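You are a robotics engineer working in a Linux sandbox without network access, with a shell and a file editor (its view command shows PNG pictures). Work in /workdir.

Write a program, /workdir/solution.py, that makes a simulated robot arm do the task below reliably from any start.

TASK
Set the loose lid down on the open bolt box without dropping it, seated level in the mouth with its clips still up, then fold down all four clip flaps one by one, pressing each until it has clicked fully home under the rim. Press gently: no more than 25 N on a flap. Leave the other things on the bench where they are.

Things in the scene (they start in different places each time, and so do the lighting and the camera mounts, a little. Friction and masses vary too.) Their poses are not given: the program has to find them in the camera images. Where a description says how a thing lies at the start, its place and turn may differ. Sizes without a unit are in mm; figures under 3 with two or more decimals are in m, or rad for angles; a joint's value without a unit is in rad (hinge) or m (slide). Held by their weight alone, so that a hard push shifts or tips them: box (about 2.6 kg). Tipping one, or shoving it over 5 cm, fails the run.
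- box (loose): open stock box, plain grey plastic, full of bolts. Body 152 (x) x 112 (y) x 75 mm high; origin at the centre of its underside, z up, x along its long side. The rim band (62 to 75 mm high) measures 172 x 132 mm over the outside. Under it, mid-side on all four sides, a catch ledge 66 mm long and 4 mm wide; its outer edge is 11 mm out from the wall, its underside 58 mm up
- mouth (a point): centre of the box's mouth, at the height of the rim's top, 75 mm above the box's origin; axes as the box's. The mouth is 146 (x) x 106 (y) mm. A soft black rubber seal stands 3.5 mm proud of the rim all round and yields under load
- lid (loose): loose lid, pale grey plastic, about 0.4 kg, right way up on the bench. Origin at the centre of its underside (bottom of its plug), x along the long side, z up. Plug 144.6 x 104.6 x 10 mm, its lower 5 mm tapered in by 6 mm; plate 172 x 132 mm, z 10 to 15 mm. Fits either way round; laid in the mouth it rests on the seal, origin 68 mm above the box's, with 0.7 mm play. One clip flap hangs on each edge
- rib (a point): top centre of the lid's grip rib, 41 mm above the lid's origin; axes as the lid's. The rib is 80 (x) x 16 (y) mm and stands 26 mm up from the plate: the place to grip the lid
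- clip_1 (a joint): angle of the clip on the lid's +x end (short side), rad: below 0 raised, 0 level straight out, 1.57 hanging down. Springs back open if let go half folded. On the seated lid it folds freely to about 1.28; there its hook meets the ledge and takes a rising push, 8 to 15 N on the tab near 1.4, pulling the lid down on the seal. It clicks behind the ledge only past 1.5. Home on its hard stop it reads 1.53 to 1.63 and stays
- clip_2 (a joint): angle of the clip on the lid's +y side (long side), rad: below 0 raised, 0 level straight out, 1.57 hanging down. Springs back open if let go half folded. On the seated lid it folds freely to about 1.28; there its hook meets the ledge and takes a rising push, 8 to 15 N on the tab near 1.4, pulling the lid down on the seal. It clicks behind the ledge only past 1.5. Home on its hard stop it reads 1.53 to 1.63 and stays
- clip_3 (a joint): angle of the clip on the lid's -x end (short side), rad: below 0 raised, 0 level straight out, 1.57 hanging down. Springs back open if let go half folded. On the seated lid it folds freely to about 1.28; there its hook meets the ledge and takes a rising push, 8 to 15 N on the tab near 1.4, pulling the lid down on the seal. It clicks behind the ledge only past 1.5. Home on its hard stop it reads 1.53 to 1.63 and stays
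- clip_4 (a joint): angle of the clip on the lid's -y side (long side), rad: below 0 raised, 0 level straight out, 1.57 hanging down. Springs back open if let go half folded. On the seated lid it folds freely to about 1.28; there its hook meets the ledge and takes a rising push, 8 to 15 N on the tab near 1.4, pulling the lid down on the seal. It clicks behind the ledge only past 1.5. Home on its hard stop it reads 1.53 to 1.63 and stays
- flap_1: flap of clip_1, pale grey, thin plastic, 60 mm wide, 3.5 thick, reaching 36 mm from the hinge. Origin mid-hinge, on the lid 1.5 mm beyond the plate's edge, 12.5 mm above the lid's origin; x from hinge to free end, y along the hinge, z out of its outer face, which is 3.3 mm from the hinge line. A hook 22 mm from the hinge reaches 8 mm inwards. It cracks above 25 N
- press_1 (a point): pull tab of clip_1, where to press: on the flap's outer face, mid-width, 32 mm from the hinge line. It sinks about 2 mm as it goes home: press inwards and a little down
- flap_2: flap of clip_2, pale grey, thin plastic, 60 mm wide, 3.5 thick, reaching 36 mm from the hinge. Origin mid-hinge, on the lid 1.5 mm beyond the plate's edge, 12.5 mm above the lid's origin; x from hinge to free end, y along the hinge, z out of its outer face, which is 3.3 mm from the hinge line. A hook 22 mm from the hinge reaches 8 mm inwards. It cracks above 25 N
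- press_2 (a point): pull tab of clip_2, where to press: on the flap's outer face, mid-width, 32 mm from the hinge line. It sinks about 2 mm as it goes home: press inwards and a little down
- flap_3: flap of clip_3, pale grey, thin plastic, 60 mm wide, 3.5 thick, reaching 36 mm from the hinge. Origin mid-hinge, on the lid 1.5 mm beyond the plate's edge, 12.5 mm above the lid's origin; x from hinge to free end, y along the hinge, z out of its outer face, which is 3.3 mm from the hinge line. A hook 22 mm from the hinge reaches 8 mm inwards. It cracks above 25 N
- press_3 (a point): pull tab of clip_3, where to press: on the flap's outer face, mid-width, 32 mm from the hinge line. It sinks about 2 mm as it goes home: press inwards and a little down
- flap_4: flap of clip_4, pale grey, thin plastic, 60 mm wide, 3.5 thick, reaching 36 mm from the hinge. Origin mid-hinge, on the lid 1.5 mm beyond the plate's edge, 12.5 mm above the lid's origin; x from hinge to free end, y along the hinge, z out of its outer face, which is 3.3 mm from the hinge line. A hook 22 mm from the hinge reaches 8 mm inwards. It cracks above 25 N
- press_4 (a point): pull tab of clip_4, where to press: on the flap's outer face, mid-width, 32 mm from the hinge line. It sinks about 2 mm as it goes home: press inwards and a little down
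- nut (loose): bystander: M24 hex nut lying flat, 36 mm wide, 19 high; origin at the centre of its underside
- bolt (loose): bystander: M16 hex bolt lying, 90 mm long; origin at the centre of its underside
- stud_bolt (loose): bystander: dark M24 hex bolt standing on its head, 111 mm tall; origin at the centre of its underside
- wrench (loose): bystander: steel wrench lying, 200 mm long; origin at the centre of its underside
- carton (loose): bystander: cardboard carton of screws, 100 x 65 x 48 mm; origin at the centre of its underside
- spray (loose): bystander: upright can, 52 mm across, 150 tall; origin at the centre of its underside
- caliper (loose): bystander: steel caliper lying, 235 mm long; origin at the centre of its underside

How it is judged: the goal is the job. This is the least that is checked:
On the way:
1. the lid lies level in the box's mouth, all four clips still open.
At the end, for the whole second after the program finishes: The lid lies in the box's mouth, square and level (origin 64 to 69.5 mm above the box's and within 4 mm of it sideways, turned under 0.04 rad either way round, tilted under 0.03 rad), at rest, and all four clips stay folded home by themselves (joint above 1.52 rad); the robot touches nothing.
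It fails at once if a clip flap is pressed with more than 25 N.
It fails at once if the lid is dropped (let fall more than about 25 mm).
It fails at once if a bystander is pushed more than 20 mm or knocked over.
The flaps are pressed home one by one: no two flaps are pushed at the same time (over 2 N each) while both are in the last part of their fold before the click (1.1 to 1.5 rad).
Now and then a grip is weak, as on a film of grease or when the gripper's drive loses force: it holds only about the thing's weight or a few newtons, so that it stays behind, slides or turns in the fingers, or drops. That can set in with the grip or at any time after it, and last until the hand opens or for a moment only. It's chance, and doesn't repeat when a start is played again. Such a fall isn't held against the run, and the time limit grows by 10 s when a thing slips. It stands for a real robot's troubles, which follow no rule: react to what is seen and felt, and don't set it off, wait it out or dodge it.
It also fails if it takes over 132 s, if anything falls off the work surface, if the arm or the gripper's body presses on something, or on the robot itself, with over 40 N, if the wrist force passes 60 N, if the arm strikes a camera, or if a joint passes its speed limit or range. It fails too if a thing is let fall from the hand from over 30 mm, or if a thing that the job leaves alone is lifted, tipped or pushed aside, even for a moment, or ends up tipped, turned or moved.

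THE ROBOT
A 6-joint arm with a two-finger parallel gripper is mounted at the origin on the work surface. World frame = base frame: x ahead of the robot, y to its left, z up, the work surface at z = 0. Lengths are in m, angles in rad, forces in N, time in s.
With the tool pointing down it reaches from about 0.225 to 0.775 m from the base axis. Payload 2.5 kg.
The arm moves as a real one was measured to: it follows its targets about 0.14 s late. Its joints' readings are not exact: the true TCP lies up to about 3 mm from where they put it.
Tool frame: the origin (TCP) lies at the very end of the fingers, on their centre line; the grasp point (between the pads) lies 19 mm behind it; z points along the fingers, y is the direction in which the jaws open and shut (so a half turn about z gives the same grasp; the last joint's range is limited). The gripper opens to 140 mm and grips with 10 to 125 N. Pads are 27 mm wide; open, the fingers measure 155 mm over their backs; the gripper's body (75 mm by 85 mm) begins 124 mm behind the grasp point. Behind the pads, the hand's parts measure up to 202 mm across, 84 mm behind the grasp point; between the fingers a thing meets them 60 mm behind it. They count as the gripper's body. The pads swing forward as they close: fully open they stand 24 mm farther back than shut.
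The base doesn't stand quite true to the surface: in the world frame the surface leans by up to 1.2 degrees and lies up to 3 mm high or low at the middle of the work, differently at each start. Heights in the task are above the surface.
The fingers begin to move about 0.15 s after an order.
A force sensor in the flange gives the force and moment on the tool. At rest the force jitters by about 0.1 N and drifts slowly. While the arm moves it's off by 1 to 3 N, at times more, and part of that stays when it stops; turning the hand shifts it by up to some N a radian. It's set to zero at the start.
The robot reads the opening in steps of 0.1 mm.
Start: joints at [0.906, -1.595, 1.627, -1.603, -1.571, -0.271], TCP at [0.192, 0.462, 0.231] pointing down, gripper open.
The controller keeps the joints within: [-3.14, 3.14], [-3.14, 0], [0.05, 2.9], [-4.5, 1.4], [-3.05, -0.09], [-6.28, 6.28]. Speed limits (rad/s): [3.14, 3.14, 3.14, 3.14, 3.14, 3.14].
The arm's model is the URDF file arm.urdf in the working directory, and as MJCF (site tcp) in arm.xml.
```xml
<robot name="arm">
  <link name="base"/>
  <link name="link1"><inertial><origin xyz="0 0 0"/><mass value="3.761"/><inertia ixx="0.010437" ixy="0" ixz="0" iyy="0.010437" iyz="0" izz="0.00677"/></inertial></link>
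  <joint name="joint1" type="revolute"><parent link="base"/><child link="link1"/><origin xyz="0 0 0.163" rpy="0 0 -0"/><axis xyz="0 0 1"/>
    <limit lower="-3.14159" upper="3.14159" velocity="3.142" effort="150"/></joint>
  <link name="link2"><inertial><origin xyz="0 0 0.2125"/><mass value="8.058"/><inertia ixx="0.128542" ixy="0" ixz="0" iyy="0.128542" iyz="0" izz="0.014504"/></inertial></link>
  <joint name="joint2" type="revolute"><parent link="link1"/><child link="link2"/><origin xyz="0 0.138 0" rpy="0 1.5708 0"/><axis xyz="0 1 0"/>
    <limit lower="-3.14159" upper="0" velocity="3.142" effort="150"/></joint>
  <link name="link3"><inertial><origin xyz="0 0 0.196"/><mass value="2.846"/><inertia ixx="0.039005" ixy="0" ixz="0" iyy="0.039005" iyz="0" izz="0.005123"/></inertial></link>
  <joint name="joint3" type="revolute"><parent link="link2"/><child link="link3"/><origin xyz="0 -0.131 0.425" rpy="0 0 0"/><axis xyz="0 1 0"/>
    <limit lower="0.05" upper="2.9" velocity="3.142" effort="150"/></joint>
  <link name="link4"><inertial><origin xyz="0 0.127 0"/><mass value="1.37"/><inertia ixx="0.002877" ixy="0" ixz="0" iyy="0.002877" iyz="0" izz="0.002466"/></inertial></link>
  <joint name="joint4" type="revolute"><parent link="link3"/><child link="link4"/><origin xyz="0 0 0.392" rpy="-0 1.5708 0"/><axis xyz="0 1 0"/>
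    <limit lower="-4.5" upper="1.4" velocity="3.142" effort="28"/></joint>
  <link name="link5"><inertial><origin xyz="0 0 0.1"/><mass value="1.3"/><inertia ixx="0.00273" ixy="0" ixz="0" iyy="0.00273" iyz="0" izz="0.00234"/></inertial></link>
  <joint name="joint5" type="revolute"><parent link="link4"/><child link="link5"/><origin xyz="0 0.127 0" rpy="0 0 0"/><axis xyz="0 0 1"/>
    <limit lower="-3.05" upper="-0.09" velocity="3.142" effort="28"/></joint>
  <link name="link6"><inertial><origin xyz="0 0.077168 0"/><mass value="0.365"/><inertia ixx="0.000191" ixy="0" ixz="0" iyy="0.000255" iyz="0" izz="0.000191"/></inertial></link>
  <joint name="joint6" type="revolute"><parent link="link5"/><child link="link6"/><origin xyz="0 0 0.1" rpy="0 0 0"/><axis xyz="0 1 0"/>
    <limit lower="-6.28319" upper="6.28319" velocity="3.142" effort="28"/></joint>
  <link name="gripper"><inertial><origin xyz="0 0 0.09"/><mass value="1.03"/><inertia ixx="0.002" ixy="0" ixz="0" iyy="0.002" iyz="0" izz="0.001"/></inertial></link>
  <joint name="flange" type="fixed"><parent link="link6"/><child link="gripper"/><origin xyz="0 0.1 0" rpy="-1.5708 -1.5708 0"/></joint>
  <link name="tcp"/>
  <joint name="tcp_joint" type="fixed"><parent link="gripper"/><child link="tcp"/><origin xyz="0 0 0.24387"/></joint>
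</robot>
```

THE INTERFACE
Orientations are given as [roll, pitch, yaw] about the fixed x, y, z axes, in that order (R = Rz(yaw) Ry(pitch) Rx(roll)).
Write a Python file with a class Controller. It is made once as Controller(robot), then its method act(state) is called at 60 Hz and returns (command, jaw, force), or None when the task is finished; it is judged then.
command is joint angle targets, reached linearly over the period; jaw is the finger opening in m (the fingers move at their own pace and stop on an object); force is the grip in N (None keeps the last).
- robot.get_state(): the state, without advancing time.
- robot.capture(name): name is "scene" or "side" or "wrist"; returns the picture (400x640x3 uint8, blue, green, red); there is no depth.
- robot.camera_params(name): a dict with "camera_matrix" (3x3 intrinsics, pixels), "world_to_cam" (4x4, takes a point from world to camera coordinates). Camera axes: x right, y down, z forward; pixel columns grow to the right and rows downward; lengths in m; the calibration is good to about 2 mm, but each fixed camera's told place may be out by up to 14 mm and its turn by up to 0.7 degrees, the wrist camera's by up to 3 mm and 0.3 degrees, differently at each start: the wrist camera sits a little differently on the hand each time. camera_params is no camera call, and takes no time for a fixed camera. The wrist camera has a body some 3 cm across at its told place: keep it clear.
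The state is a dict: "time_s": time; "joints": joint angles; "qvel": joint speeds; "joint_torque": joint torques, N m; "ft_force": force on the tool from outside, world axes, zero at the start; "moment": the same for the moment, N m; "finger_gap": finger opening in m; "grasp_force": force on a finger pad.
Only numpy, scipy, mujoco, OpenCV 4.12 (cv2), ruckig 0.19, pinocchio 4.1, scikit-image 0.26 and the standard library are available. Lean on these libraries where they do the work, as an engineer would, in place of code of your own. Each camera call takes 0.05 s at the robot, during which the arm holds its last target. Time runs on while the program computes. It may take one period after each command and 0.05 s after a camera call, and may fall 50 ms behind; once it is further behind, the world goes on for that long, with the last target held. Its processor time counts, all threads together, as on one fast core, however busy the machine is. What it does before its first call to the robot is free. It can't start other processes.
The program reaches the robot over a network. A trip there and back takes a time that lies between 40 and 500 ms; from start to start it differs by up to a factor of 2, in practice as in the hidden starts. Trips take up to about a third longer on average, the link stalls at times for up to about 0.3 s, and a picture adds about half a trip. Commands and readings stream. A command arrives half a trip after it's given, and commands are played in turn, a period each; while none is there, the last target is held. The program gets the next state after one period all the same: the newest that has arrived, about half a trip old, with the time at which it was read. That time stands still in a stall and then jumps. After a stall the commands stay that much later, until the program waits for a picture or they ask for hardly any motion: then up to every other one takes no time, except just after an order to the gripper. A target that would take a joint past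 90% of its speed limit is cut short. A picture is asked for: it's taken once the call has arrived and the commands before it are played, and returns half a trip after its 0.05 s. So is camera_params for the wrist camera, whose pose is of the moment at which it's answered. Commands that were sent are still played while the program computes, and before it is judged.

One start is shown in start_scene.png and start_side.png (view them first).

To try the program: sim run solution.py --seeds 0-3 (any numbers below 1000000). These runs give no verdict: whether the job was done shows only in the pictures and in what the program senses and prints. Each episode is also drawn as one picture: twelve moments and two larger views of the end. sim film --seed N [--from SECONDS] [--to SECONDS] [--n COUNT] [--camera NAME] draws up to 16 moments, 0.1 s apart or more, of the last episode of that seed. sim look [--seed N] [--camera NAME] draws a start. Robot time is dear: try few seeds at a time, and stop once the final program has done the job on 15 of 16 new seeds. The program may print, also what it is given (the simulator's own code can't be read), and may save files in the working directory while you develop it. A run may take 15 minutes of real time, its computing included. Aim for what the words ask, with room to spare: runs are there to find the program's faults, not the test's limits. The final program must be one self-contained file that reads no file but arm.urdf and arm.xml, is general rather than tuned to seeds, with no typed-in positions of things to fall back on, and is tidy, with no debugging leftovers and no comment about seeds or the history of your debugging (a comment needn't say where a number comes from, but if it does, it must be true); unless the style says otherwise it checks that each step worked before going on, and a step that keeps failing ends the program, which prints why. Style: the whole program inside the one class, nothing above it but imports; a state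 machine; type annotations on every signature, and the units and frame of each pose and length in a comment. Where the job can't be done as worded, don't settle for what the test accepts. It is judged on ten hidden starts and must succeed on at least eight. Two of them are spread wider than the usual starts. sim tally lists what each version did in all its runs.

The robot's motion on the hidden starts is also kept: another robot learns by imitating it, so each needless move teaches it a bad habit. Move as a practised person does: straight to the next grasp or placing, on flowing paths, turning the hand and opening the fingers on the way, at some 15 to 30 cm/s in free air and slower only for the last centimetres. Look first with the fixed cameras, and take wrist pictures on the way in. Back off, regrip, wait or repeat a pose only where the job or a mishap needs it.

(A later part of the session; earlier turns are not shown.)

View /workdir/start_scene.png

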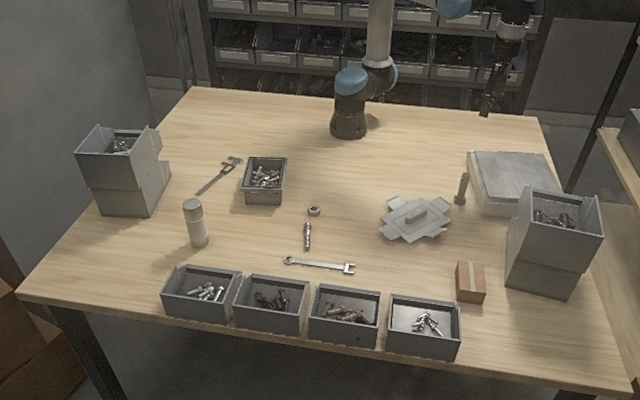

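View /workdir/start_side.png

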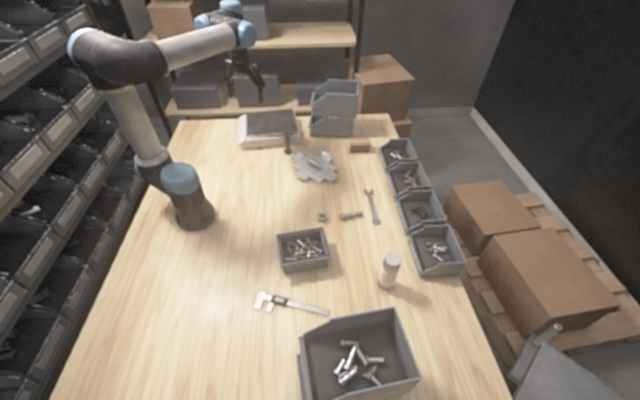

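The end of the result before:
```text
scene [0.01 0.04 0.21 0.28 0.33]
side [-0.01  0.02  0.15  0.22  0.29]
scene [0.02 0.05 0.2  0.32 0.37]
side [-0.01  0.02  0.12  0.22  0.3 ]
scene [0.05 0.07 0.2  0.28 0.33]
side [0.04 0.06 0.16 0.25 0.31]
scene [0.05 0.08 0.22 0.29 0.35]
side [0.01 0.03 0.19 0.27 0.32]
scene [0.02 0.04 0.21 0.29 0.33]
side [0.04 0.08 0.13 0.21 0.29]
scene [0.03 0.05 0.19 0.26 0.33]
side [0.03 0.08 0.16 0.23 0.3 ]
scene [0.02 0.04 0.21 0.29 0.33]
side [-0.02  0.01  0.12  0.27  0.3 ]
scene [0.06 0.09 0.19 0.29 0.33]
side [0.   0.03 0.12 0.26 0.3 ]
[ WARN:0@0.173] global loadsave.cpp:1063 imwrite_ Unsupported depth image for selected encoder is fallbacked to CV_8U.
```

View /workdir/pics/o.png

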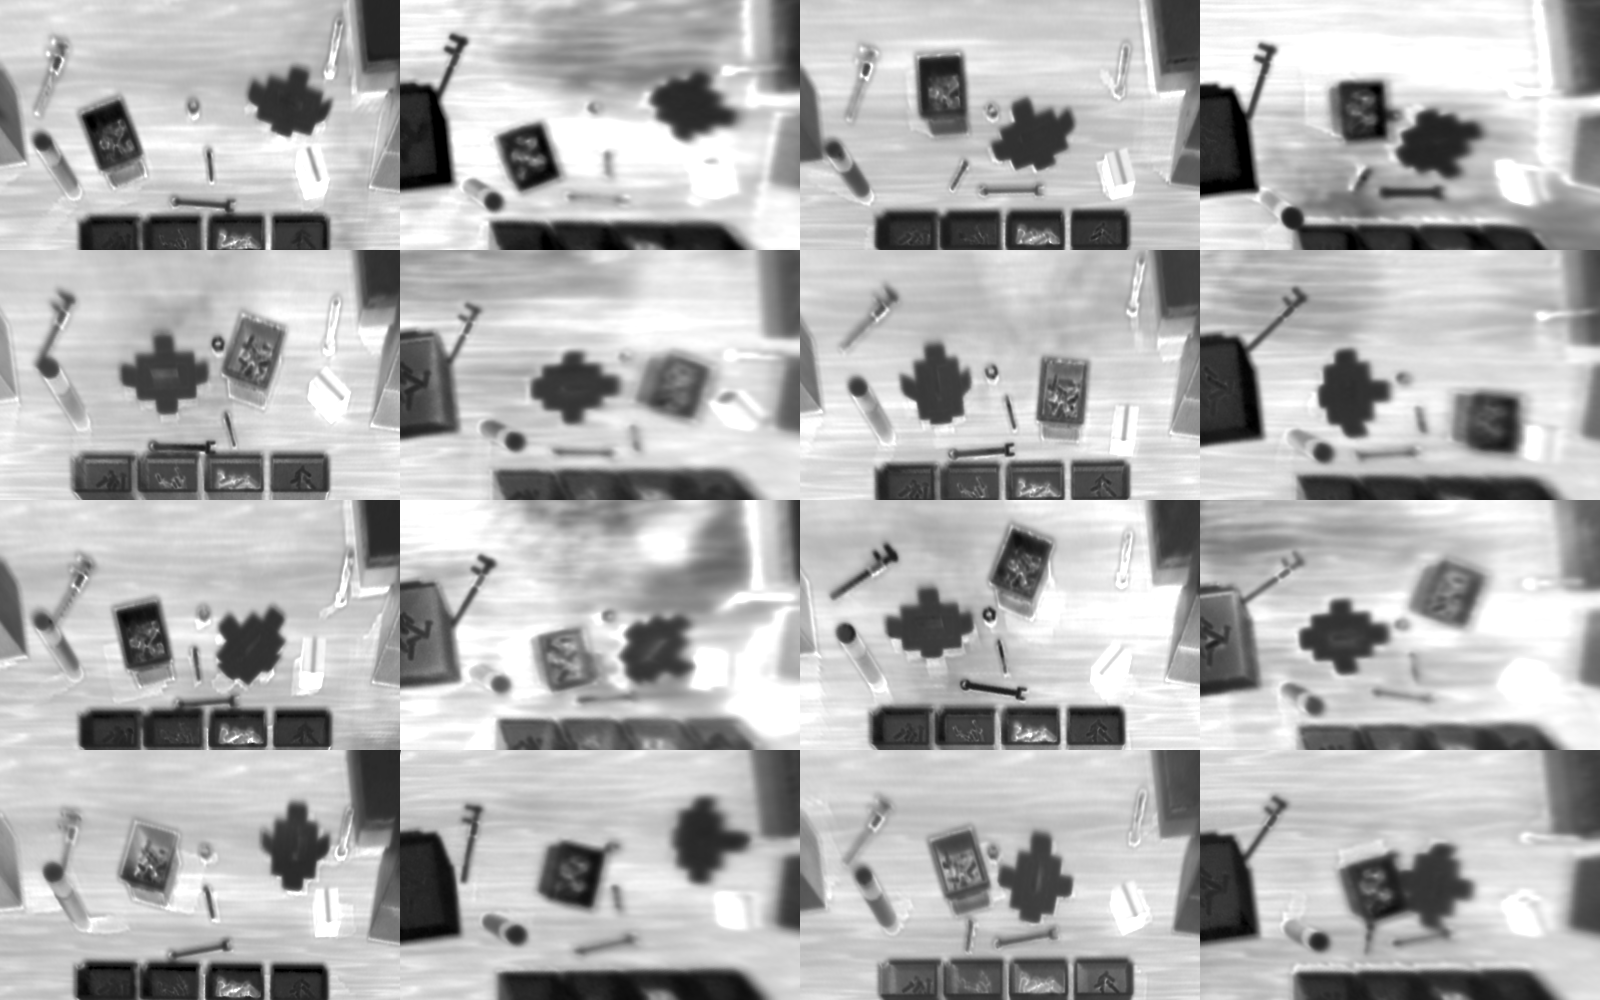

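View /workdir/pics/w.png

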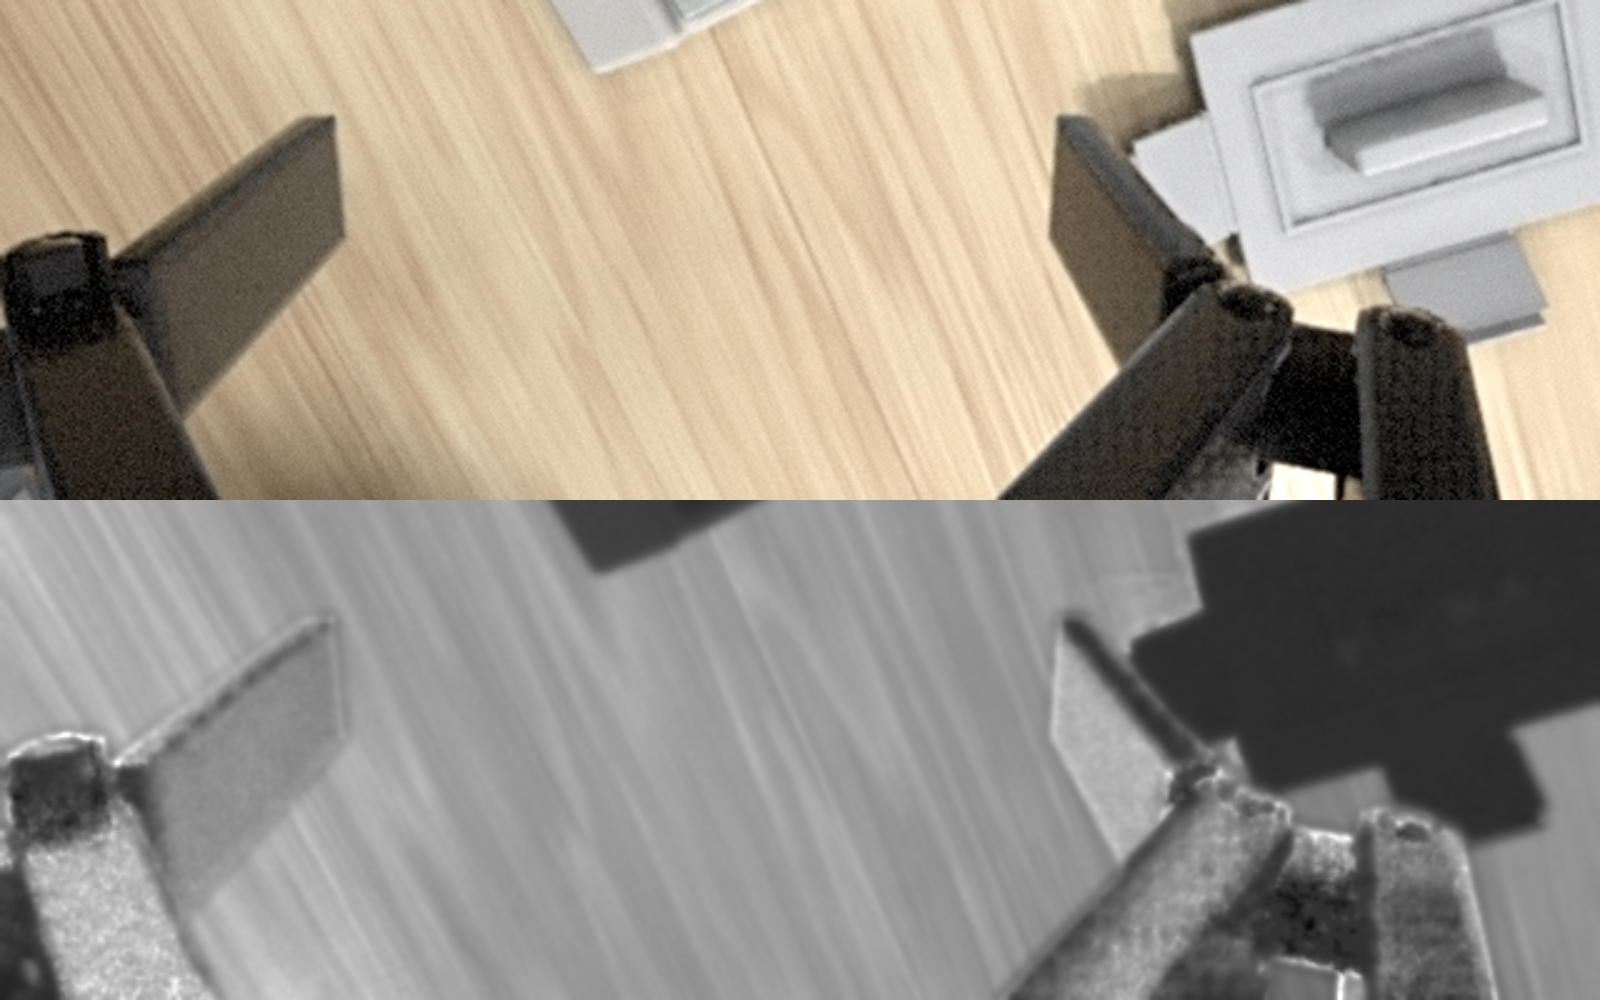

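```bash
cd /workdir; cat > dev/v.py <<'E'
import numpy as np, cv2, pickle, time, mujoco
from scipy.spatial.transform import Rotation
np.set_printoptions(precision=4,suppress=True,linewidth=150)
cv2.setNumThreads(1)
def project(P,pts):
    h=pts@P[:,:3].T+P[:,3]; return h[...,:2]/h[...,2:]
def warmth(im):
    f=cv2.GaussianBlur(im.astype(np.float32),(0,0),0.8)+4
    return np.log(f[...,2]/f[...,0])
def plan(img,P,c,half,z,res):
    A=np.array([[res,0,c[0]-half[0]],[0,res,c[1]-half[1]],[0,0,z],[0,0,1]])
    return cv2.warpPerspective(img,P@A,(int(2*half[0]/res)+1,int(2*half[1]/res)+1),flags=cv2.INTER_LINEAR|cv2.WARP_INVERSE_MAP,borderMode=cv2.BORDER_REPLICATE)
def rectd(x,y,a,b): return np.maximum(abs(x)-a,abs(y)-b)
def match(kind,im,P,c=(0.47,0),half=(.25,.45),res=.004):
    R=.144; z={'lid':.017,'box':.075}[kind]
    h=np.add(half,R)
    top=plan(im,P,c,h,z,res)
    w=warmth(top); g=np.log(top.mean(2,dtype=np.float32)+4)
    ww=np.percentile(w,60); gw=np.median(g)
    if kind=='lid': f=np.clip((.8*ww-w)/(.4*ww),0,1)*np.clip((g-gw+.6)/.3,0,1)
    else: f=np.clip((gw-g-.1)/.6,0,1)
    f=f.astype('f')
    X,Y=np.meshgrid(*[np.arange(-R,R+res/2,res)]*2)
    best=[]
    for a in np.arange(0,np.pi,np.pi/36):
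        x,y=X*np.cos(a)+Y*np.sin(a),Y*np.cos(a)-X*np.sin(a)
        if kind=='lid':
            d=np.minimum.reduce([rectd(x,y,.086,.066),rectd(x,y,.115,.03),rectd(x,y,.03,.095)])
            i=(d<0)*(1+3*(d>-.016)); o=(d>0)&(d<.016)
        else:
            d=rectd(x,y,.086,.066); i=(d<0)*(1+6*(d>-.016)); o=(d>0)&(d<.012)
        s=cv2.matchTemplate(f,(i/i.sum()-o/o.sum()).astype('f'),cv2.TM_CCORR)
        _,m,_,l=cv2.minMaxLoc(s); best.append((m,c[0]-half[0]+l[0]*res,c[1]-half[1]+l[1]*res,(a+np.pi/2)%np.pi-np.pi/2))
    return np.array(max(best))
if __name__=='__main__':
  for k in range(16):
    d=pickle.load(open(f'data/p{k}.pkl','rb'))
    t=time.time();r=[]
    for kind in ('lid','box'):
      for n in ('scene','side'):
        im,p=d[n]; r.append(match(kind,im,p['camera_matrix']@p['world_to_cam'][:3]).round(3))
    print(k,*r,round(time.time()-t,2))
E
python dev/v.py
```

```text
0 [0.668 0.48  0.266 1.309] [0.594 0.468 0.25  1.309] [ 0.506  0.628 -0.242  0.349] [ 0.428  0.604 -0.278 -1.222] 0.15
1 [ 0.628  0.484 -0.05   0.698] [ 0.601  0.504 -0.058  0.698] [ 0.452  0.448  0.262 -0.349] [ 0.361  0.48   0.258 -0.349] 0.14
2 [ 0.685  0.58   0.102 -1.222] [ 0.545  0.576  0.086 -1.222] [ 0.514  0.48  -0.158  0.087] [ 0.405  0.484 -0.186 -1.571] 0.14
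3 [ 0.693  0.476 -0.246  0.698] [ 0.705  0.476 -0.258  0.698] [ 0.537  0.52   0.262 -0.349] [ 0.329  0.38   0.402 -1.571] 0.14
4 [ 0.561  0.544 -0.098 -1.484] [ 0.675  0.556 -0.098 -1.571] [ 0.412  0.532  0.166 -0.349] [ 0.528  0.552  0.162 -0.349] 0.14
5 [0.636 0.5   0.226 0.873] [0.53  0.508 0.25  0.873] [ 0.505  0.564 -0.194 -0.175] [ 0.438  0.568 -0.178 -0.175] 0.13
6 [ 0.728  0.572 -0.182  0.087] [ 0.654  0.576 -0.166  0.087] [0.337 0.72  0.19  0.   ] [ 0.425  0.652  0.202 -0.087] 0.14
7 [ 0.666  0.54   0.286 -0.524] [ 0.576  0.552  0.29  -0.436] [ 0.527  0.544 -0.246 -0.262] [ 0.406  0.56  -0.274  1.309] 0.13
8 [ 0.706  0.604  0.154 -0.698] [ 0.615  0.592  0.146 -0.698] [ 0.503  0.624 -0.15   0.262] [ 0.381  0.612 -0.15   0.262] 0.14
9 [ 0.659  0.584 -0.226 -0.524] [ 0.687  0.556 -0.242 -0.524] [0.429 0.572 0.206 0.175] [0.311 0.544 0.186 0.175] 0.13
10 [ 0.663  0.544 -0.202 -1.484] [ 0.667  0.556 -0.186 -1.484] [ 0.398  0.42   0.078 -0.349] [ 0.319  0.432  0.094 -0.436] 0.13
11 [ 0.76   0.628 -0.05  -0.698] [ 0.674  0.612 -0.05  -0.698] [ 0.407  0.66   0.23  -0.262] [ 0.402  0.66   0.254 -0.262] 0.13
12 [ 0.72   0.46   0.282 -0.087] [ 0.592  0.416  0.286 -0.087] [ 0.357  0.616 -0.126  1.309] [ 0.472  0.516 -0.118 -0.262] 0.14
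13 [ 0.634  0.54   0.134 -0.262] [ 0.58   0.532  0.13  -0.349] [ 0.512  0.56  -0.222 -0.175] [ 0.408  0.568 -0.25   1.396] 0.14
14 [ 0.709  0.564  0.106 -0.175] [ 0.544  0.548  0.086 -0.175] [ 0.312  0.56  -0.098  0.262] [ 0.313  0.576 -0.134 -1.309] 0.14
15 [ 0.716  0.548 -0.058 -1.309] [ 0.606  0.532 -0.074 -1.396] [ 0.397  0.652  0.206 -0.349] [ 0.389  0.644  0.198 -0.436] 0.13
```

```bash
cd /workdir; cat > dev/d.py <<'E'
import sys; sys.path.insert(0,'dev')
from v import *
def box(views,c=(0.47,0),half=(.25,.45),res=.004):
    R=.128;h=np.add(half,R);fs=[]
    for im,P in views:
        top=plan(im,P,c,h,.075,res)
        g=np.log(top.mean(2,dtype=np.float32)+4)
        g=cv2.morphologyEx(g,cv2.MORPH_OPEN,np.ones((5,5)))
        fs.append(np.clip((np.median(g)-g-.05)/.45,0,1))
    f=np.minimum.reduce(fs).astype('f')
    X,Y=np.meshgrid(*[np.arange(-R,R+res/2,res)]*2)
    best=[]
    for a in np.arange(0,np.pi,np.pi/36):
        x,y=X*np.cos(a)+Y*np.sin(a),Y*np.cos(a)-X*np.sin(a)
        d=rectd(x,y,.086,.066); i=(d<0)*(1+3*(d>-.016)); o=(d>0)&(d<.016)
        s=cv2.matchTemplate(f,(i/i.sum()-o/o.sum()).astype('f'),cv2.TM_CCORR)
        _,m,_,l=cv2.minMaxLoc(s); best.append((m,c[0]-half[0]+l[0]*res,c[1]-half[1]+l[1]*res,(a+np.pi/2)%np.pi-np.pi/2))
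    b=np.array(max(best))
    o=cv2.cvtColor((f*200).astype('uint8'),8)
    cv2.polylines(o,[cv2.boxPoints((((b[1]-c[0]+h[0])/res,(b[2]-c[1]+h[1])/res),(.172/res,.132/res),np.degrees(b[3]))).round().astype(int)],True,(0,0,255))
    return b,o
outs=[]
for k in range(16):
    d=pickle.load(open(f'data/p{k}.pkl','rb'))
    V=[(d[n][0],d[n][1]['camera_matrix']@d[n][1]['world_to_cam'][:3]) for n in ('scene','side')]
    L=np.array([match('lid',*v) for v in V]); m=L.mean(0)
    for (im,P),l in zip(V,L): P[:,3]+=P[:,:2]@(l-m)[1:3]
    b,o=box(V);print(k,b);outs.append(o)
cv2.imwrite('pics/o.png',np.vstack([np.hstack(outs[i*8:i*8+8]) for i in range(2)]))
E
python dev/d.py
```

View /workdir/pics/o.png

```text
0 [ 0.694   0.612  -0.25    0.3491]
1 [ 0.6957  0.468   0.262  -0.3491]
2 [ 0.6112  0.476  -0.166   0.0873]
3 [ 0.5907  0.532   0.254  -0.2618]
4 [ 0.6911  0.548   0.162  -0.3491]
5 [ 0.6055  0.568  -0.186  -0.2618]
6 [ 0.6448  0.652   0.202  -0.0873]
7 [ 0.676   0.548  -0.246  -0.2618]
8 [ 0.7547  0.624  -0.15    0.1745]
9 [0.5739 0.56   0.194  0.2618]
10 [ 0.6247  0.432   0.082  -0.3491]
11 [ 0.7076  0.664   0.234  -0.2618]
12 [ 0.6699  0.536  -0.126  -0.2618]
13 [ 0.7164  0.564  -0.222  -0.1745]
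14 [ 0.598   0.56   -0.11    0.2618]
15 [ 0.6106  0.648   0.198  -0.3491]
```

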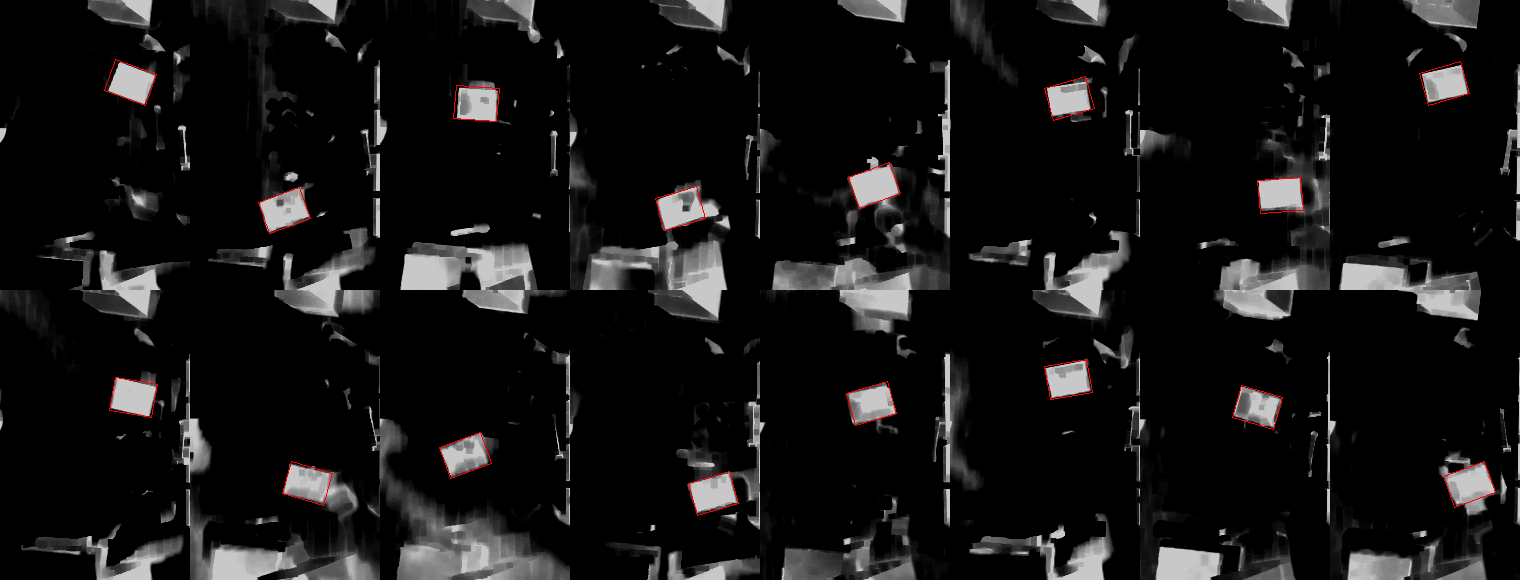

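```bash
cd /workdir; cat > dev/e.py <<'E'
import sys; sys.path.insert(0,'dev')
from v import *
m=mujoco.MjModel.from_xml_path('arm.xml'); D=mujoco.MjData(m)
def fk(q):
    D.qpos[:]=q; mujoco.mj_kinematics(m,D)
    T=np.eye(4);T[:3,:3]=D.site_xmat[0].reshape(3,3);T[:3,3]=D.site_xpos[0];return T
outs=[]
for k in (0,4,8,12):
    d=pickle.load(open(f'data/p{k}.pkl','rb'))
    im,p=d['wrist'];P=p['camera_matrix']@(p['world_to_cam']@fk(d['st']['joints']))[:3]
    S=4
    o=cv2.resize(cv2.convertScaleAbs(im,alpha=2),None,fx=S,fy=S,interpolation=cv2.INTER_CUBIC)
    for s in (-1,1):
        for y in (.07,.0775):
            pts=np.array([[.0135,s*y,-.089],[.0135,s*y,-.024],[-.0135,s*y,-.024],[-.0135,s*y,-.089]])
            cv2.polylines(o,[((project(P,pts)+.5)*S-.5).round().astype(int)],False,(0,0,255))
    outs.append(np.hstack([o[230*S:380*S,40*S:160*S],o[230*S:380*S,400*S:490*S]]))
cv2.imwrite('pics/o.png',np.vstack([np.hstack(outs[:2]),np.hstack(outs[2:])]))
E
python dev/e.py
```

View /workdir/pics/o.png

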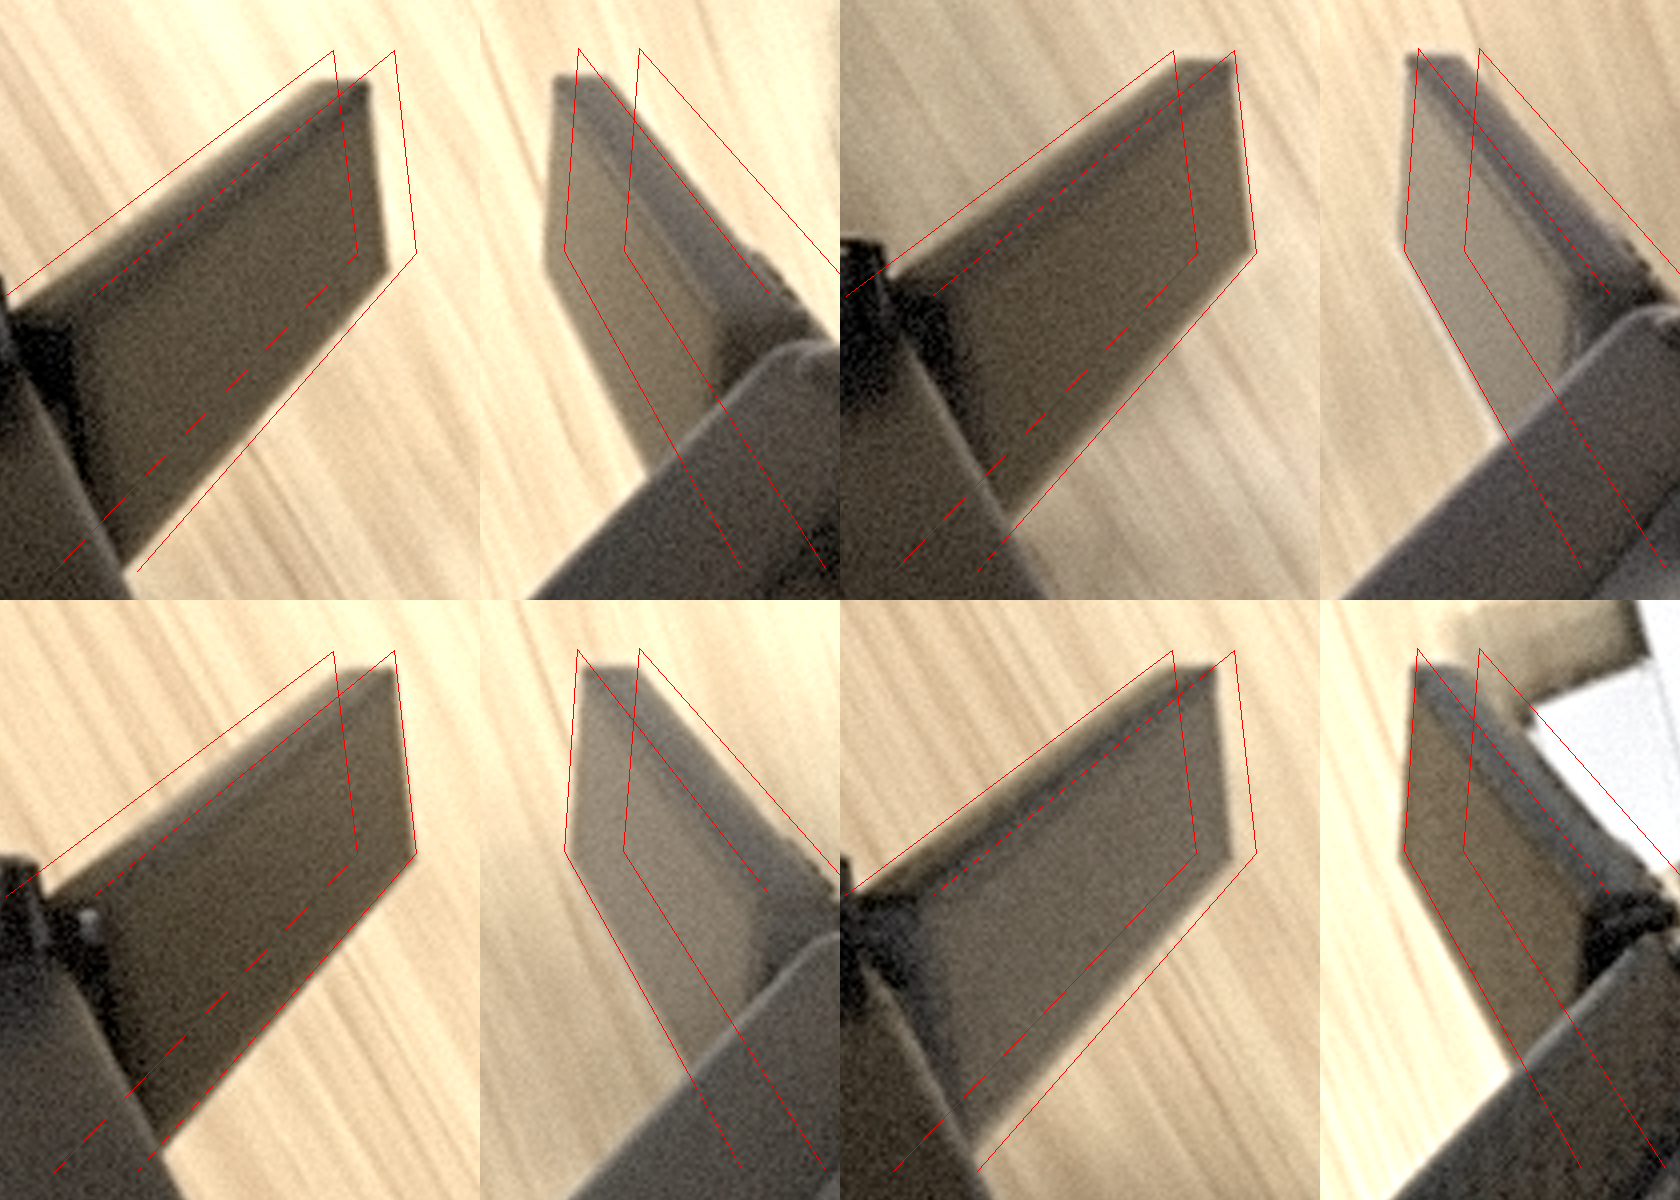

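```bash
cd /workdir; cat > dev/base.py <<'E'
from collections.abc import Callable, Generator
from typing import Any

import cv2
import mujoco
import numpy as np
from scipy.ndimage import convolve1d, gaussian_filter1d
from scipy.spatial.transform import Rotation


class Controller:
    DT = 1 / 60
    def __init__(self, robot):
        cv2.setNumThreads(1)
        self.robot = robot
        self.model = mujoco.MjModel.from_xml_path("arm.xml")
        self.data = mujoco.MjData(self.model)
        self.jaw=.14; self.grip=60.
        self.machine=self.run()
    def act(self,state):
        self.state=state
        try: next(self.machine)
        except StopIteration: return None
        return self.joints.copy(), self.jaw, self.grip
    def tool_pose(self, joints):
        self.data.qpos[:] = joints
        mujoco.mj_kinematics(self.model, self.data)
        return self.pose(self.data.site_xpos[0], self.data.site_xmat[0].reshape(3, 3))
    @staticmethod
    def pose(position, rotation):
        pose = np.eye(4); pose[:3, :3], pose[:3, 3] = rotation, position
        return pose
    @classmethod
    def upright(cls, x,y,z,yaw):
        return cls.pose((x,y,z), Rotation.from_euler("z", yaw).as_matrix())
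    @staticmethod
    def yaw(pose): return float(np.arctan2(pose[1,0],pose[0,0]))
    @staticmethod
    def nearest(yaw, near): return near + (yaw-near+np.pi/2)%np.pi-np.pi/2
    def command(self, target):
        rotation = (Rotation.from_rotvec([*target[4:], 0]) * Rotation.from_euler("xz", [np.pi, target[3]])).as_matrix()
        jac = np.zeros((6, 6))
        for _ in range(3):
            now = self.tool_pose(self.joints)
            mujoco.mj_comPos(self.model, self.data)
            mujoco.mj_jacSite(self.model, self.data, jac[:3], jac[3:], 0)
            error = np.r_[target[:3] - now[:3, 3], 0.5 * np.cross(now[:3, :3].T, rotation.T).sum(0)]
            self.joints = self.joints + np.linalg.solve(jac.T @ jac + 1e-6 * np.eye(6), jac.T @ error)
        self.target = target
    def plan(self, legs, blend=0.4):
        points = np.array([self.target] + [p for p, _ in legs])
        steps = np.diff(points, axis=0)
        spans = np.maximum(np.linalg.norm(steps[:, :3], axis=1) / [v for _, v in legs], np.linalg.norm(steps[:, 3:], axis=1) / 1.5)
        times = np.r_[0, np.cumsum(spans + 1e-6)]
        ticks = np.arange(-blend / 2, times[-1] + blend / 2 + self.DT, self.DT)
        raw = np.stack([np.interp(ticks, times, column) for column in points.T], axis=1)
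        window = np.hanning(int(blend / self.DT) | 1)
        return convolve1d(raw, window / window.sum(), axis=0, mode="nearest")
    def move(self,legs,blend=.4):
        for t in self.plan(legs,blend):
            self.command(t); yield
    def wait(self,s):
        for _ in range(round(s/self.DT)): yield
    @staticmethod
    def project(P,pts):
        h=pts@P[:,:3].T+P[:,3]; return h[...,:2]/h[...,2:]
    def fit(self, image, cue, camera, pose, edges, spread, reaches):
        """edges (n,3,3): start,end,outward"""
        prior=pose
        counts=np.maximum(2,(np.linalg.norm(edges[:,1]-edges[:,0],axis=1)/.003).astype(int))
        owner=np.repeat(np.arange(len(edges)),counts)
        share=np.concatenate([(np.arange(n)+.5)/n for n in counts])[:,None]
        start,end,outward=edges[owner].transpose(1,0,2)
        points=start+share*(end-start)
        layers=np.dstack([image.astype(np.float32),cue])
        offset=np.zeros(6)
        def moved(o): return prior@self.pose(o[:3],Rotation.from_rotvec(o[3:]).as_matrix())
        for reach in reaches:
            P=camera@moved(offset)
            px=self.project(P,points)
            along=self.project(P,points+1e-3*(end-start))-px
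            along/=np.linalg.norm(along,axis=1,keepdims=True)
            normal=along[:,::-1]*[1,-1]
            normal*=np.sign(((self.project(P,points+1e-4*outward)-px)*normal).sum(1,keepdims=True))
            steps=np.arange(-reach-3,reach+3.1,.5)
            grid=(px[:,None]+steps[:,None]*normal[:,None]).astype(np.float32)
            prof=sum(cv2.remap(layers,grid+(k*along[:,None]).astype(np.float32),None,cv2.INTER_LINEAR,borderMode=cv2.BORDER_REPLICATE) for k in (-2,-1,0,1,2))/5
            slope=gaussian_filter1d(prof,1.6,axis=1,order=1)*2
            rise=np.where(abs(steps)<=reach,slope[...,3],-1)
            pick=rise.argmax(1); strength=rise.max(1)
            sharp=np.linalg.norm(slope[...,:3],axis=2)
            peak=np.where(abs(steps-steps[pick,None])<=1,sharp,0).argmax(1).clip(1,len(steps)-2)
            a,b,c=(sharp[np.arange(len(px)),peak+k] for k in (-1,0,1))
            shift=steps[peak]+.5*np.clip(.5*(c-a)/np.maximum(2*b-a-c,1e-6),-1,1)
            found=px+shift[:,None]*normal
            inside=((px>3)&(px<np.array(image.shape[1::-1])-4)).all(1)
            seen=inside&(strength>.02)
            for scale in np.geomspace(reach,max(.5,reach/6),5):
                miss=((found-self.project(camera@moved(offset),points))*normal).sum(1)
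                jac=np.stack([miss-((found-self.project(camera@moved(offset+1e-5*e),points))*normal).sum(1) for e in np.eye(6)],1)/1e-5
                w=seen/(1+(miss/scale)**2)**2
                info=np.diag(1/np.square(spread))
                offset=offset+np.linalg.solve(jac.T@(w[:,None]*jac)+info,jac.T@(w*miss)-info@offset)
        good=seen&(abs(miss)<1)
        self.dbg=(found,good,seen,miss,owner,self.project(camera@moved(offset),points))
        return moved(offset), np.bincount(owner,good)/counts
    @staticmethod
    def warmth(im):
        f=im.astype(np.float32)+4
        return np.log(f[...,2]/f[...,0])
    @staticmethod
    def brightness(im): return np.log(im.mean(2,dtype=np.float32)+4)
    @staticmethod
    def pad_edges(x=.0135,y=.07,yo=.0765,z=-.024):
        e=np.array([[(x-.002,y,z),(-x+.002,y,z),(0,-1,0)],[(-x,y,z-.003),(-x,y,z-.04),(-1,0,0)],[(x,y+.001,z),(x,yo-.001,z),(1,0,0)],[(x,yo,z-.003),(x,yo,z-.035),(0,1,0)]])
        return np.concatenate([e,e*[1,-1,1]])
    @staticmethod
    def lid_edges(eye):
        edges=[]
        for axis in (0,1):
            half,length=(.086,.066) if axis==0 else (.066,.086)
            for sign in (1,-1):
                out=np.eye(3)[axis]*sign; side=np.eye(3)[1-axis]
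                mid=out*half+[0,0,.010 if eye@out>half else .015]
                edges+=[(mid+s*.034*side,mid+s*(length-.002)*side,out) for s in (1,-1)]
        return np.array(edges)
def show(c,im,S=2):
    o=cv2.resize(cv2.convertScaleAbs(im,alpha=1.5),None,fx=S,fy=S,interpolation=cv2.INTER_CUBIC)
    f,g,s,m,ow,px=c.dbg
    for p,gg,ss in zip(px,g,s): cv2.circle(o,tuple(((p+.5)*S-.5).round().astype(int).tolist()),1,(0,255,0) if gg else (0,0,255) if ss else (255,0,0),-1)
    return o
E
cat > dev/f.py <<'E'
import sys,pickle; sys.path.insert(0,'dev')
from base import *
np.set_printoptions(precision=2,suppress=True,linewidth=170)
c=Controller(None);R=[];M=[]
for k in range(16):
    d=pickle.load(open(f'data/p{k}.pkl','rb'))
    im,p=d['wrist'];P=p['camera_matrix']@(p['world_to_cam']@c.tool_pose(d['st']['joints']))[:3]
    T,s=c.fit(im,c.brightness(im),P,np.eye(4),c.pad_edges(),[.003]*3+[.004]*3,(12,5,3))
    r=np.r_[T[:3,3]*1e3,np.degrees(Rotation.from_matrix(T[:3,:3]).as_rotvec())];R.append(r)
    f,g,se,m,ow,px=c.dbg; M.append([np.median(m[ow==i]) for i in range(8)])
    print(k,r,s)
print(np.mean(R,0),np.std(R,0),np.mean(M,0),np.std(M,0))
E
python dev/f.py
```

```text
Traceback (most recent call last):
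  File "/workdir/dev/f.py", line 4, in <module>
    c=Controller(None);R=[];M=[]
  File "/workdir/dev/base.py", line 19, in __init__
    self.machine=self.run()
                 ^^^^^^^^
AttributeError: 'Controller' object has no attribute 'run'
```

```bash
cd /workdir; sed -i 's/        self.machine=self.run()/        self.machine=self.run() if robot else None/' dev/base.py; python dev/f.py
```

```text
0 [-3.17 -3.   -1.37  0.07  0.01 -0.11] [1.   0.67 1.   1.   1.   0.   1.   1.  ]
1 [-3.61 -0.21 -2.14  0.1   0.01 -0.13] [1. 0. 1. 1. 1. 0. 1. 1.]
2 [-1.92 -1.04 -2.42  0.07  0.   -0.05] [1. 0. 1. 1. 1. 0. 1. 1.]
3 [-4.04 -0.44 -0.42  0.02  0.    0.01] [1. 1. 1. 1. 1. 0. 1. 1.]
4 [-1.39 -0.9   0.78  0.04  0.02 -0.09] [1. 0. 1. 1. 1. 0. 1. 1.]
5 [ 0.08 -0.28  0.37  0.03  0.   -0.01] [1.   0.25 1.   1.   1.   0.   1.   1.  ]
6 [-2.15 -0.25 -3.47  0.08  0.01 -0.12] [1.  0.  1.  1.  1.  0.  1.  0.9]
7 [-2.16 -1.76 -1.96  0.06  0.01 -0.09] [1.   0.08 1.   1.   1.   0.   1.   1.  ]
8 [-1.8   0.36 -1.31  0.03  0.02 -0.04] [1. 0. 1. 1. 1. 0. 1. 1.]
9 [-2.68 -1.96 -1.86  0.04  0.   -0.01] [1. 1. 1. 1. 1. 0. 1. 1.]
10 [-4.31  0.18  0.42 -0.02 -0.01  0.02] [1.  0.5 1.  1.  1.  0.  1.  1. ]
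11 [-3.64 -2.97  0.39  0.07 -0.   -0.11] [1.   0.92 1.   1.   1.   0.   1.   1.  ]
12 [-0.87 -1.43 -2.94  0.1  -0.01 -0.11] [1.  1.  1.  0.4 1.  0.  1.  1. ]
13 [-1.87  0.69 -2.01  0.04 -0.01 -0.01] [1. 1. 1. 1. 1. 0. 1. 1.]
14 [-3.08 -0.56 -1.52  0.09  0.01 -0.11] [1. 1. 1. 1. 1. 0. 1. 1.]
15 [-1.61 -3.95 -2.9   0.08  0.   -0.08] [1.   0.92 1.   1.   1.   0.   1.   1.  ]
[-2.39 -1.09 -1.4   0.06  0.   -0.06] [1.16 1.29 1.3  0.03 0.01 0.05] [ 0.14 -1.2  -0.33 -0.21 -0.08 -2.39  0.11 -0.12] [0.09 0.65 0.29 0.17 0.05 0.25 0.2  0.06]
```

```bash
cd /workdir; cat > dev/f2.py <<'E'
import sys,pickle; sys.path.insert(0,'dev')
from base import *
from scipy.optimize import least_squares
np.set_printoptions(precision=2,suppress=True,linewidth=170)
c=Controller(None);obs=[]
def edges(g):
    x,xb,yo,yob,yb,xo=g*1e-3; y=.07;z=-.024
    e=np.array([[(x-.002,y,z),(-x+.002,y,z),(0,-1,0)],[(-x,y,z-.002),(-xb,yb,z-.04),(-1,0,0)],[(x,y+.001,z),(x,yo-.001,z),(1,0,0)],[(xo,yo,z-.002),(xo,yob,z-.035),(0,1,0)]])
    return np.concatenate([e,e*[1,-1,1]])
g=np.array([12.5,12.5,76.5,76.5,70,12.5])
for it in range(2):
  obs=[];R=[]
  for k in range(16):
    d=pickle.load(open(f'data/p{k}.pkl','rb'))
    im,p=d['wrist'];P=p['camera_matrix']@(p['world_to_cam']@c.tool_pose(d['st']['joints']))[:3]
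    T,s=c.fit(im,c.brightness(im),P,np.eye(4),edges(g),[.003]*3+[.004]*3,(12,5,4))
    f,gd,se,m,ow,px=c.dbg; obs.append((P,f,ow,T)); R.append(T[:3,3]*1e3)
  def res(v):
    E=edges(v[:6]);out=[]
    for (P,f,ow,T),o in zip(obs,v[6:].reshape(-1,6)):
        Q=P@c.pose(o[:3]*1e-3,Rotation.from_rotvec(o[3:]*1e-3).as_matrix())
        a=c.project(Q,E[ow,0]);b=c.project(Q,E[ow,1]);t=(b-a)/np.linalg.norm(b-a,axis=1,keepdims=True)
        out+=[(f-a)[:,0]*t[:,1]-(f-a)[:,1]*t[:,0],o[3:]/10,o[:3]/30]
    return np.concatenate(out+[(v[:6]-g)/3])
  r=least_squares(res,np.r_[g,np.c_[R,np.zeros((16,3))].ravel()],loss='soft_l1',f_scale=.3)
  g=r.x[:6];O=r.x[6:].reshape(-1,6);print(g,O.mean(0),O.std(0),np.median(abs(r.fun)))
print(O)
E
python dev/f2.py
```

```text
[12.77 12.67 77.14 77.21 69.89 12.11] [-1.69 -1.14 -1.4   0.31  0.01 -0.03] [1.14 1.3  1.3  2.41 2.67 1.45] 0.10282214654170038
[12.77 12.72 77.15 77.23 69.93 12.1 ] [-1.7  -1.14 -1.4   0.14  0.   -0.11] [1.15 1.3  1.3  2.42 2.24 1.44] 0.1023210034448749
[[-2.42 -3.07 -1.35 -0.71  1.62 -2.13]
 [-2.91 -0.25 -2.14  3.89 -3.07 -1.35]
 [-1.2  -1.08 -2.45  1.24  0.29  0.35]
 [-3.43 -0.45 -0.49 -3.98  0.12  1.32]
 [-0.63 -0.91  0.8   2.92 -2.42 -1.23]
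 [ 0.72 -0.33  0.41  2.39 -3.69  2.09]
 [-1.37 -0.29 -3.52  2.78 -0.68 -1.55]
 [-1.45 -1.79 -1.99 -0.16  1.31 -1.68]
 [-1.07  0.32 -1.32  1.53 -0.32  0.43]
 [-1.72 -1.99 -1.89 -0.81  5.71  2.89]
 [-3.67  0.2   0.34 -4.45 -1.07  0.53]
 [-2.95 -3.05  0.48  0.27  0.44 -1.64]
 [-0.46 -1.53 -2.93  0.23 -2.24  1.07]
 [-1.19  0.65 -2.04 -3.91  1.58  0.08]
 [-2.37 -0.65 -1.46  0.29  2.17 -1.12]
 [-1.   -4.01 -2.87  0.69  0.3   0.15]]
```

```bash
cd /workdir; python - <<'E'
s=open('dev/base.py').read()
s=s.replace("x=.0135,y=.07,yo=.0765","x=.0127,y=.07,yo=.0772").replace("[(x,yo,z-.003),(x,yo,z-.035),(0,1,0)]","[(.0121,yo,z-.003),(.0121,yo,z-.035),(0,1,0)]")
open('dev/base.py','w').write(s)
E
cat > dev/x1_tail.py <<'E'
import sys,pickle,time,os
def plan(img,P,c,half,z,res):
    A=np.array([[res,0,c[0]-half[0]],[0,res,c[1]-half[1]],[0,0,z],[0,0,1]])
    return cv2.warpPerspective(img,P@A,(int(2*half[0]/res)+1,int(2*half[1]/res)+1),flags=cv2.INTER_LINEAR|cv2.WARP_INVERSE_MAP,borderMode=cv2.BORDER_REPLICATE)
def rectd(x,y,a,b): return np.maximum(abs(x)-a,abs(y)-b)
def match(kind,views,c=(0.47,0),half=(.25,.45),res=.004):
    R=.144;h=np.add(half,R);fs=[]
    for im,P in views:
        top=plan(im,P,c,h,{'lid':.017,'box':.075}[kind],res)
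        g=Controller.brightness(top);w=Controller.warmth(top);ww=np.percentile(w,60)
        if kind=='box': g=cv2.morphologyEx(g,cv2.MORPH_OPEN,np.ones((5,5))); fs.append(np.clip((np.median(g)-g-.05)/.45,0,1))
        else: fs.append(np.clip((.8*ww-w)/(.4*ww),0,1)*np.clip((g-np.median(g)+.6)/.3,0,1))
    f=np.minimum.reduce(fs).astype('f')
    X,Y=np.meshgrid(*[np.arange(-R,R+res/2,res)]*2)
    best=[]
    for a in np.arange(0,np.pi,np.pi/36):
        x,y=X*np.cos(a)+Y*np.sin(a),Y*np.cos(a)-X*np.sin(a)
        d=rectd(x,y,.082,.062) if kind=='box' else np.minimum.reduce([rectd(x,y,.086,.066),rectd(x,y,.115,.03),rectd(x,y,.03,.095)])
        i=(d<0)*(1+3*(d>-.016)); o=(d>0)&(d<.016)
        s=cv2.matchTemplate(f,(i/i.sum()-o/o.sum()).astype('f'),cv2.TM_CCORR)
        _,m,_,l=cv2.minMaxLoc(s); best.append((m,c[0]-half[0]+l[0]*res,c[1]-half[1]+l[1]*res,(a+np.pi/2)%np.pi-np.pi/2))
    return np.array(max(best))
B=Controller
class Controller(B):
    def act(s,st):
        r=B.act(s,st)
        if r is None: pickle.dump(s.log,open(f'/workdir/data/x1_{s.id}.pkl','wb'))
        else: s.log['tr'].append((st,s.target.copy()))
        return r
    def snap(s,tag):
        yield from s.wait(.2)
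        im=s.robot.capture('wrist'); st=s.robot.get_state(); T=s.tool_pose(st['joints'])
        P=s.eye@np.linalg.inv(T); s.log['im'].append((tag,im,P,T,st,s.target.copy())); return im,P,T
    def run(s):
        np.set_printoptions(precision=4,suppress=True,linewidth=170)
        s.log={'tr':[],'im':[]}
        s.joints=s.state['joints'].copy();T=s.tool_pose(s.joints);s.target=np.r_[T[:3,3],s.yaw(T),0,0]
        V=[]
        for n in ('scene','side'):
            p=s.robot.camera_params(n);V.append((s.robot.capture(n),p['camera_matrix']@p['world_to_cam'][:3]))
        im=s.robot.capture('wrist');p=s.robot.camera_params('wrist');P=p['camera_matrix']@(p['world_to_cam']@T)[:3]
        C,_=s.fit(im,s.brightness(im),P,np.eye(4),s.pad_edges(),[.003]*3+[.004]*3,(12,5,3));s.eye=P@C;s.log['eye']=s.eye
        L=np.array([match('lid',[v]) for v in V]); m=L[0].copy(); m[1:3]=L[:,1:3].mean(0)
        for (im,P),l in zip(V,L): P[:,3]+=P[:,:2]@(l-m)[1:3]
        b=match('box',V);print(m,b,C[:3,3]);s.id=int(b[1]*1000);s.log['box']=b;s.log['lid']=m
        yaw=s.nearest(m[3],s.target[3]);s.jaw=.05
        for yy in (yaw-np.pi,yaw):
            yield from s.move([(np.r_[m[1:3],.14,yy,0,0],.28)])
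            im,P,T=yield from s.snap('lid')
            c=match('lid',[(im,P)],m[1:3],(.04,.04));print(c)
            lid=s.upright(*c[1:3],0,s.nearest(c[3],yaw))
            lid,sup=s.fit(im,s.warmth(im),P,lid,s.lid_edges((np.linalg.inv(lid)@T@[.081,.016,-.223,1])[:3]),[.02]*3+[.02,.02,.2],(14,6,3))
            print(lid[:3,3],Rotation.from_matrix(lid[:3,:3]).as_euler('xyz'),sup)
        g=np.r_[lid[:3,3]+[0,0,.021],s.yaw(lid),0,0];g[3]=s.nearest(g[3],yaw)
        up=np.eye(6)[2]
        yield from s.move([(g+.03*up,.2),(g,.08)])
        s.jaw=0
        yield from s.wait(1.2)
        yield from s.snap('grip')
        by=s.nearest(b[3],g[3]);side=np.array([-np.sin(by),np.cos(by)]);side*=np.sign(side@(g[:2]-b[1:3]))
        yield from s.move([(g+.05*up,.12),(np.r_[b[1:3]+.15*side,.15,by,0,0],.25)])
        yield from s.snap('box')
        yield from s.move([(np.r_[b[1:3]+.17*side,.20,by,0,0],.25)])
        yield from s.snap('box')
E
cat dev/base.py dev/x1_tail.py > dev/x1.py; sim run dev/x1.py --seeds 0-1
```

```text
seed 0: ran (16.89 s, 0.12 s of it while the program computed)
  peaks (forces smoothed over 0.04 s; joint_speed as a share of its limit): {'wrist_N': 5.37, 'joint_speed': 0.52}
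  printed:
    [ 0.6398  0.494  -0.054   0.6981] [ 0.6518  0.464   0.258  -0.3491] [-0.0028 -0.0002 -0.0021]
    [ 0.5982  0.514  -0.054   0.6981]
    [ 0.5146 -0.0532  0.    ] [ 0.0005 -0.006   0.6865] [0.5    0.5    1.     1.     0.25   1.     0.1875 1.    ]
    [ 0.6741  0.514  -0.054   0.6981]
    [ 0.512  -0.0537 -0.0005] [ 0.0093 -0.0115  0.6932] [1.   1.   0.9  0.4  1.   0.25 1.   1.  ]
seed 1: ran (18.08 s, 0.12 s of it while the program computed)
  peaks (forces smoothed over 0.04 s; joint_speed as a share of its limit): {'wrist_N': 6.39, 'joint_speed': 0.47}
  printed:
    [0.674 0.474 0.258 1.309] [ 0.8087  0.62   -0.246   0.3491] [-0.0025 -0.0031 -0.0013]
    [0.5967 0.462  0.266  1.309 ]
    [ 0.4674  0.2686 -0.0022] [0.0044 0.0025 1.2623] [0.     1.     0.9    1.     1.     1.     0.0625 1.    ]
    [0.6141 0.47   0.27   1.309 ]
    [ 0.4664  0.2664 -0.0019] [ 0.0006 -0.0001  1.2681] [1.     1.     0.3    0.3    1.     0.5625 1.     0.625 ]
seed 0 drawn, picture: /workdir/pics/film_18_0.png
seed 1 drawn, picture: /workdir/pics/film_18_1.png
2 run
```

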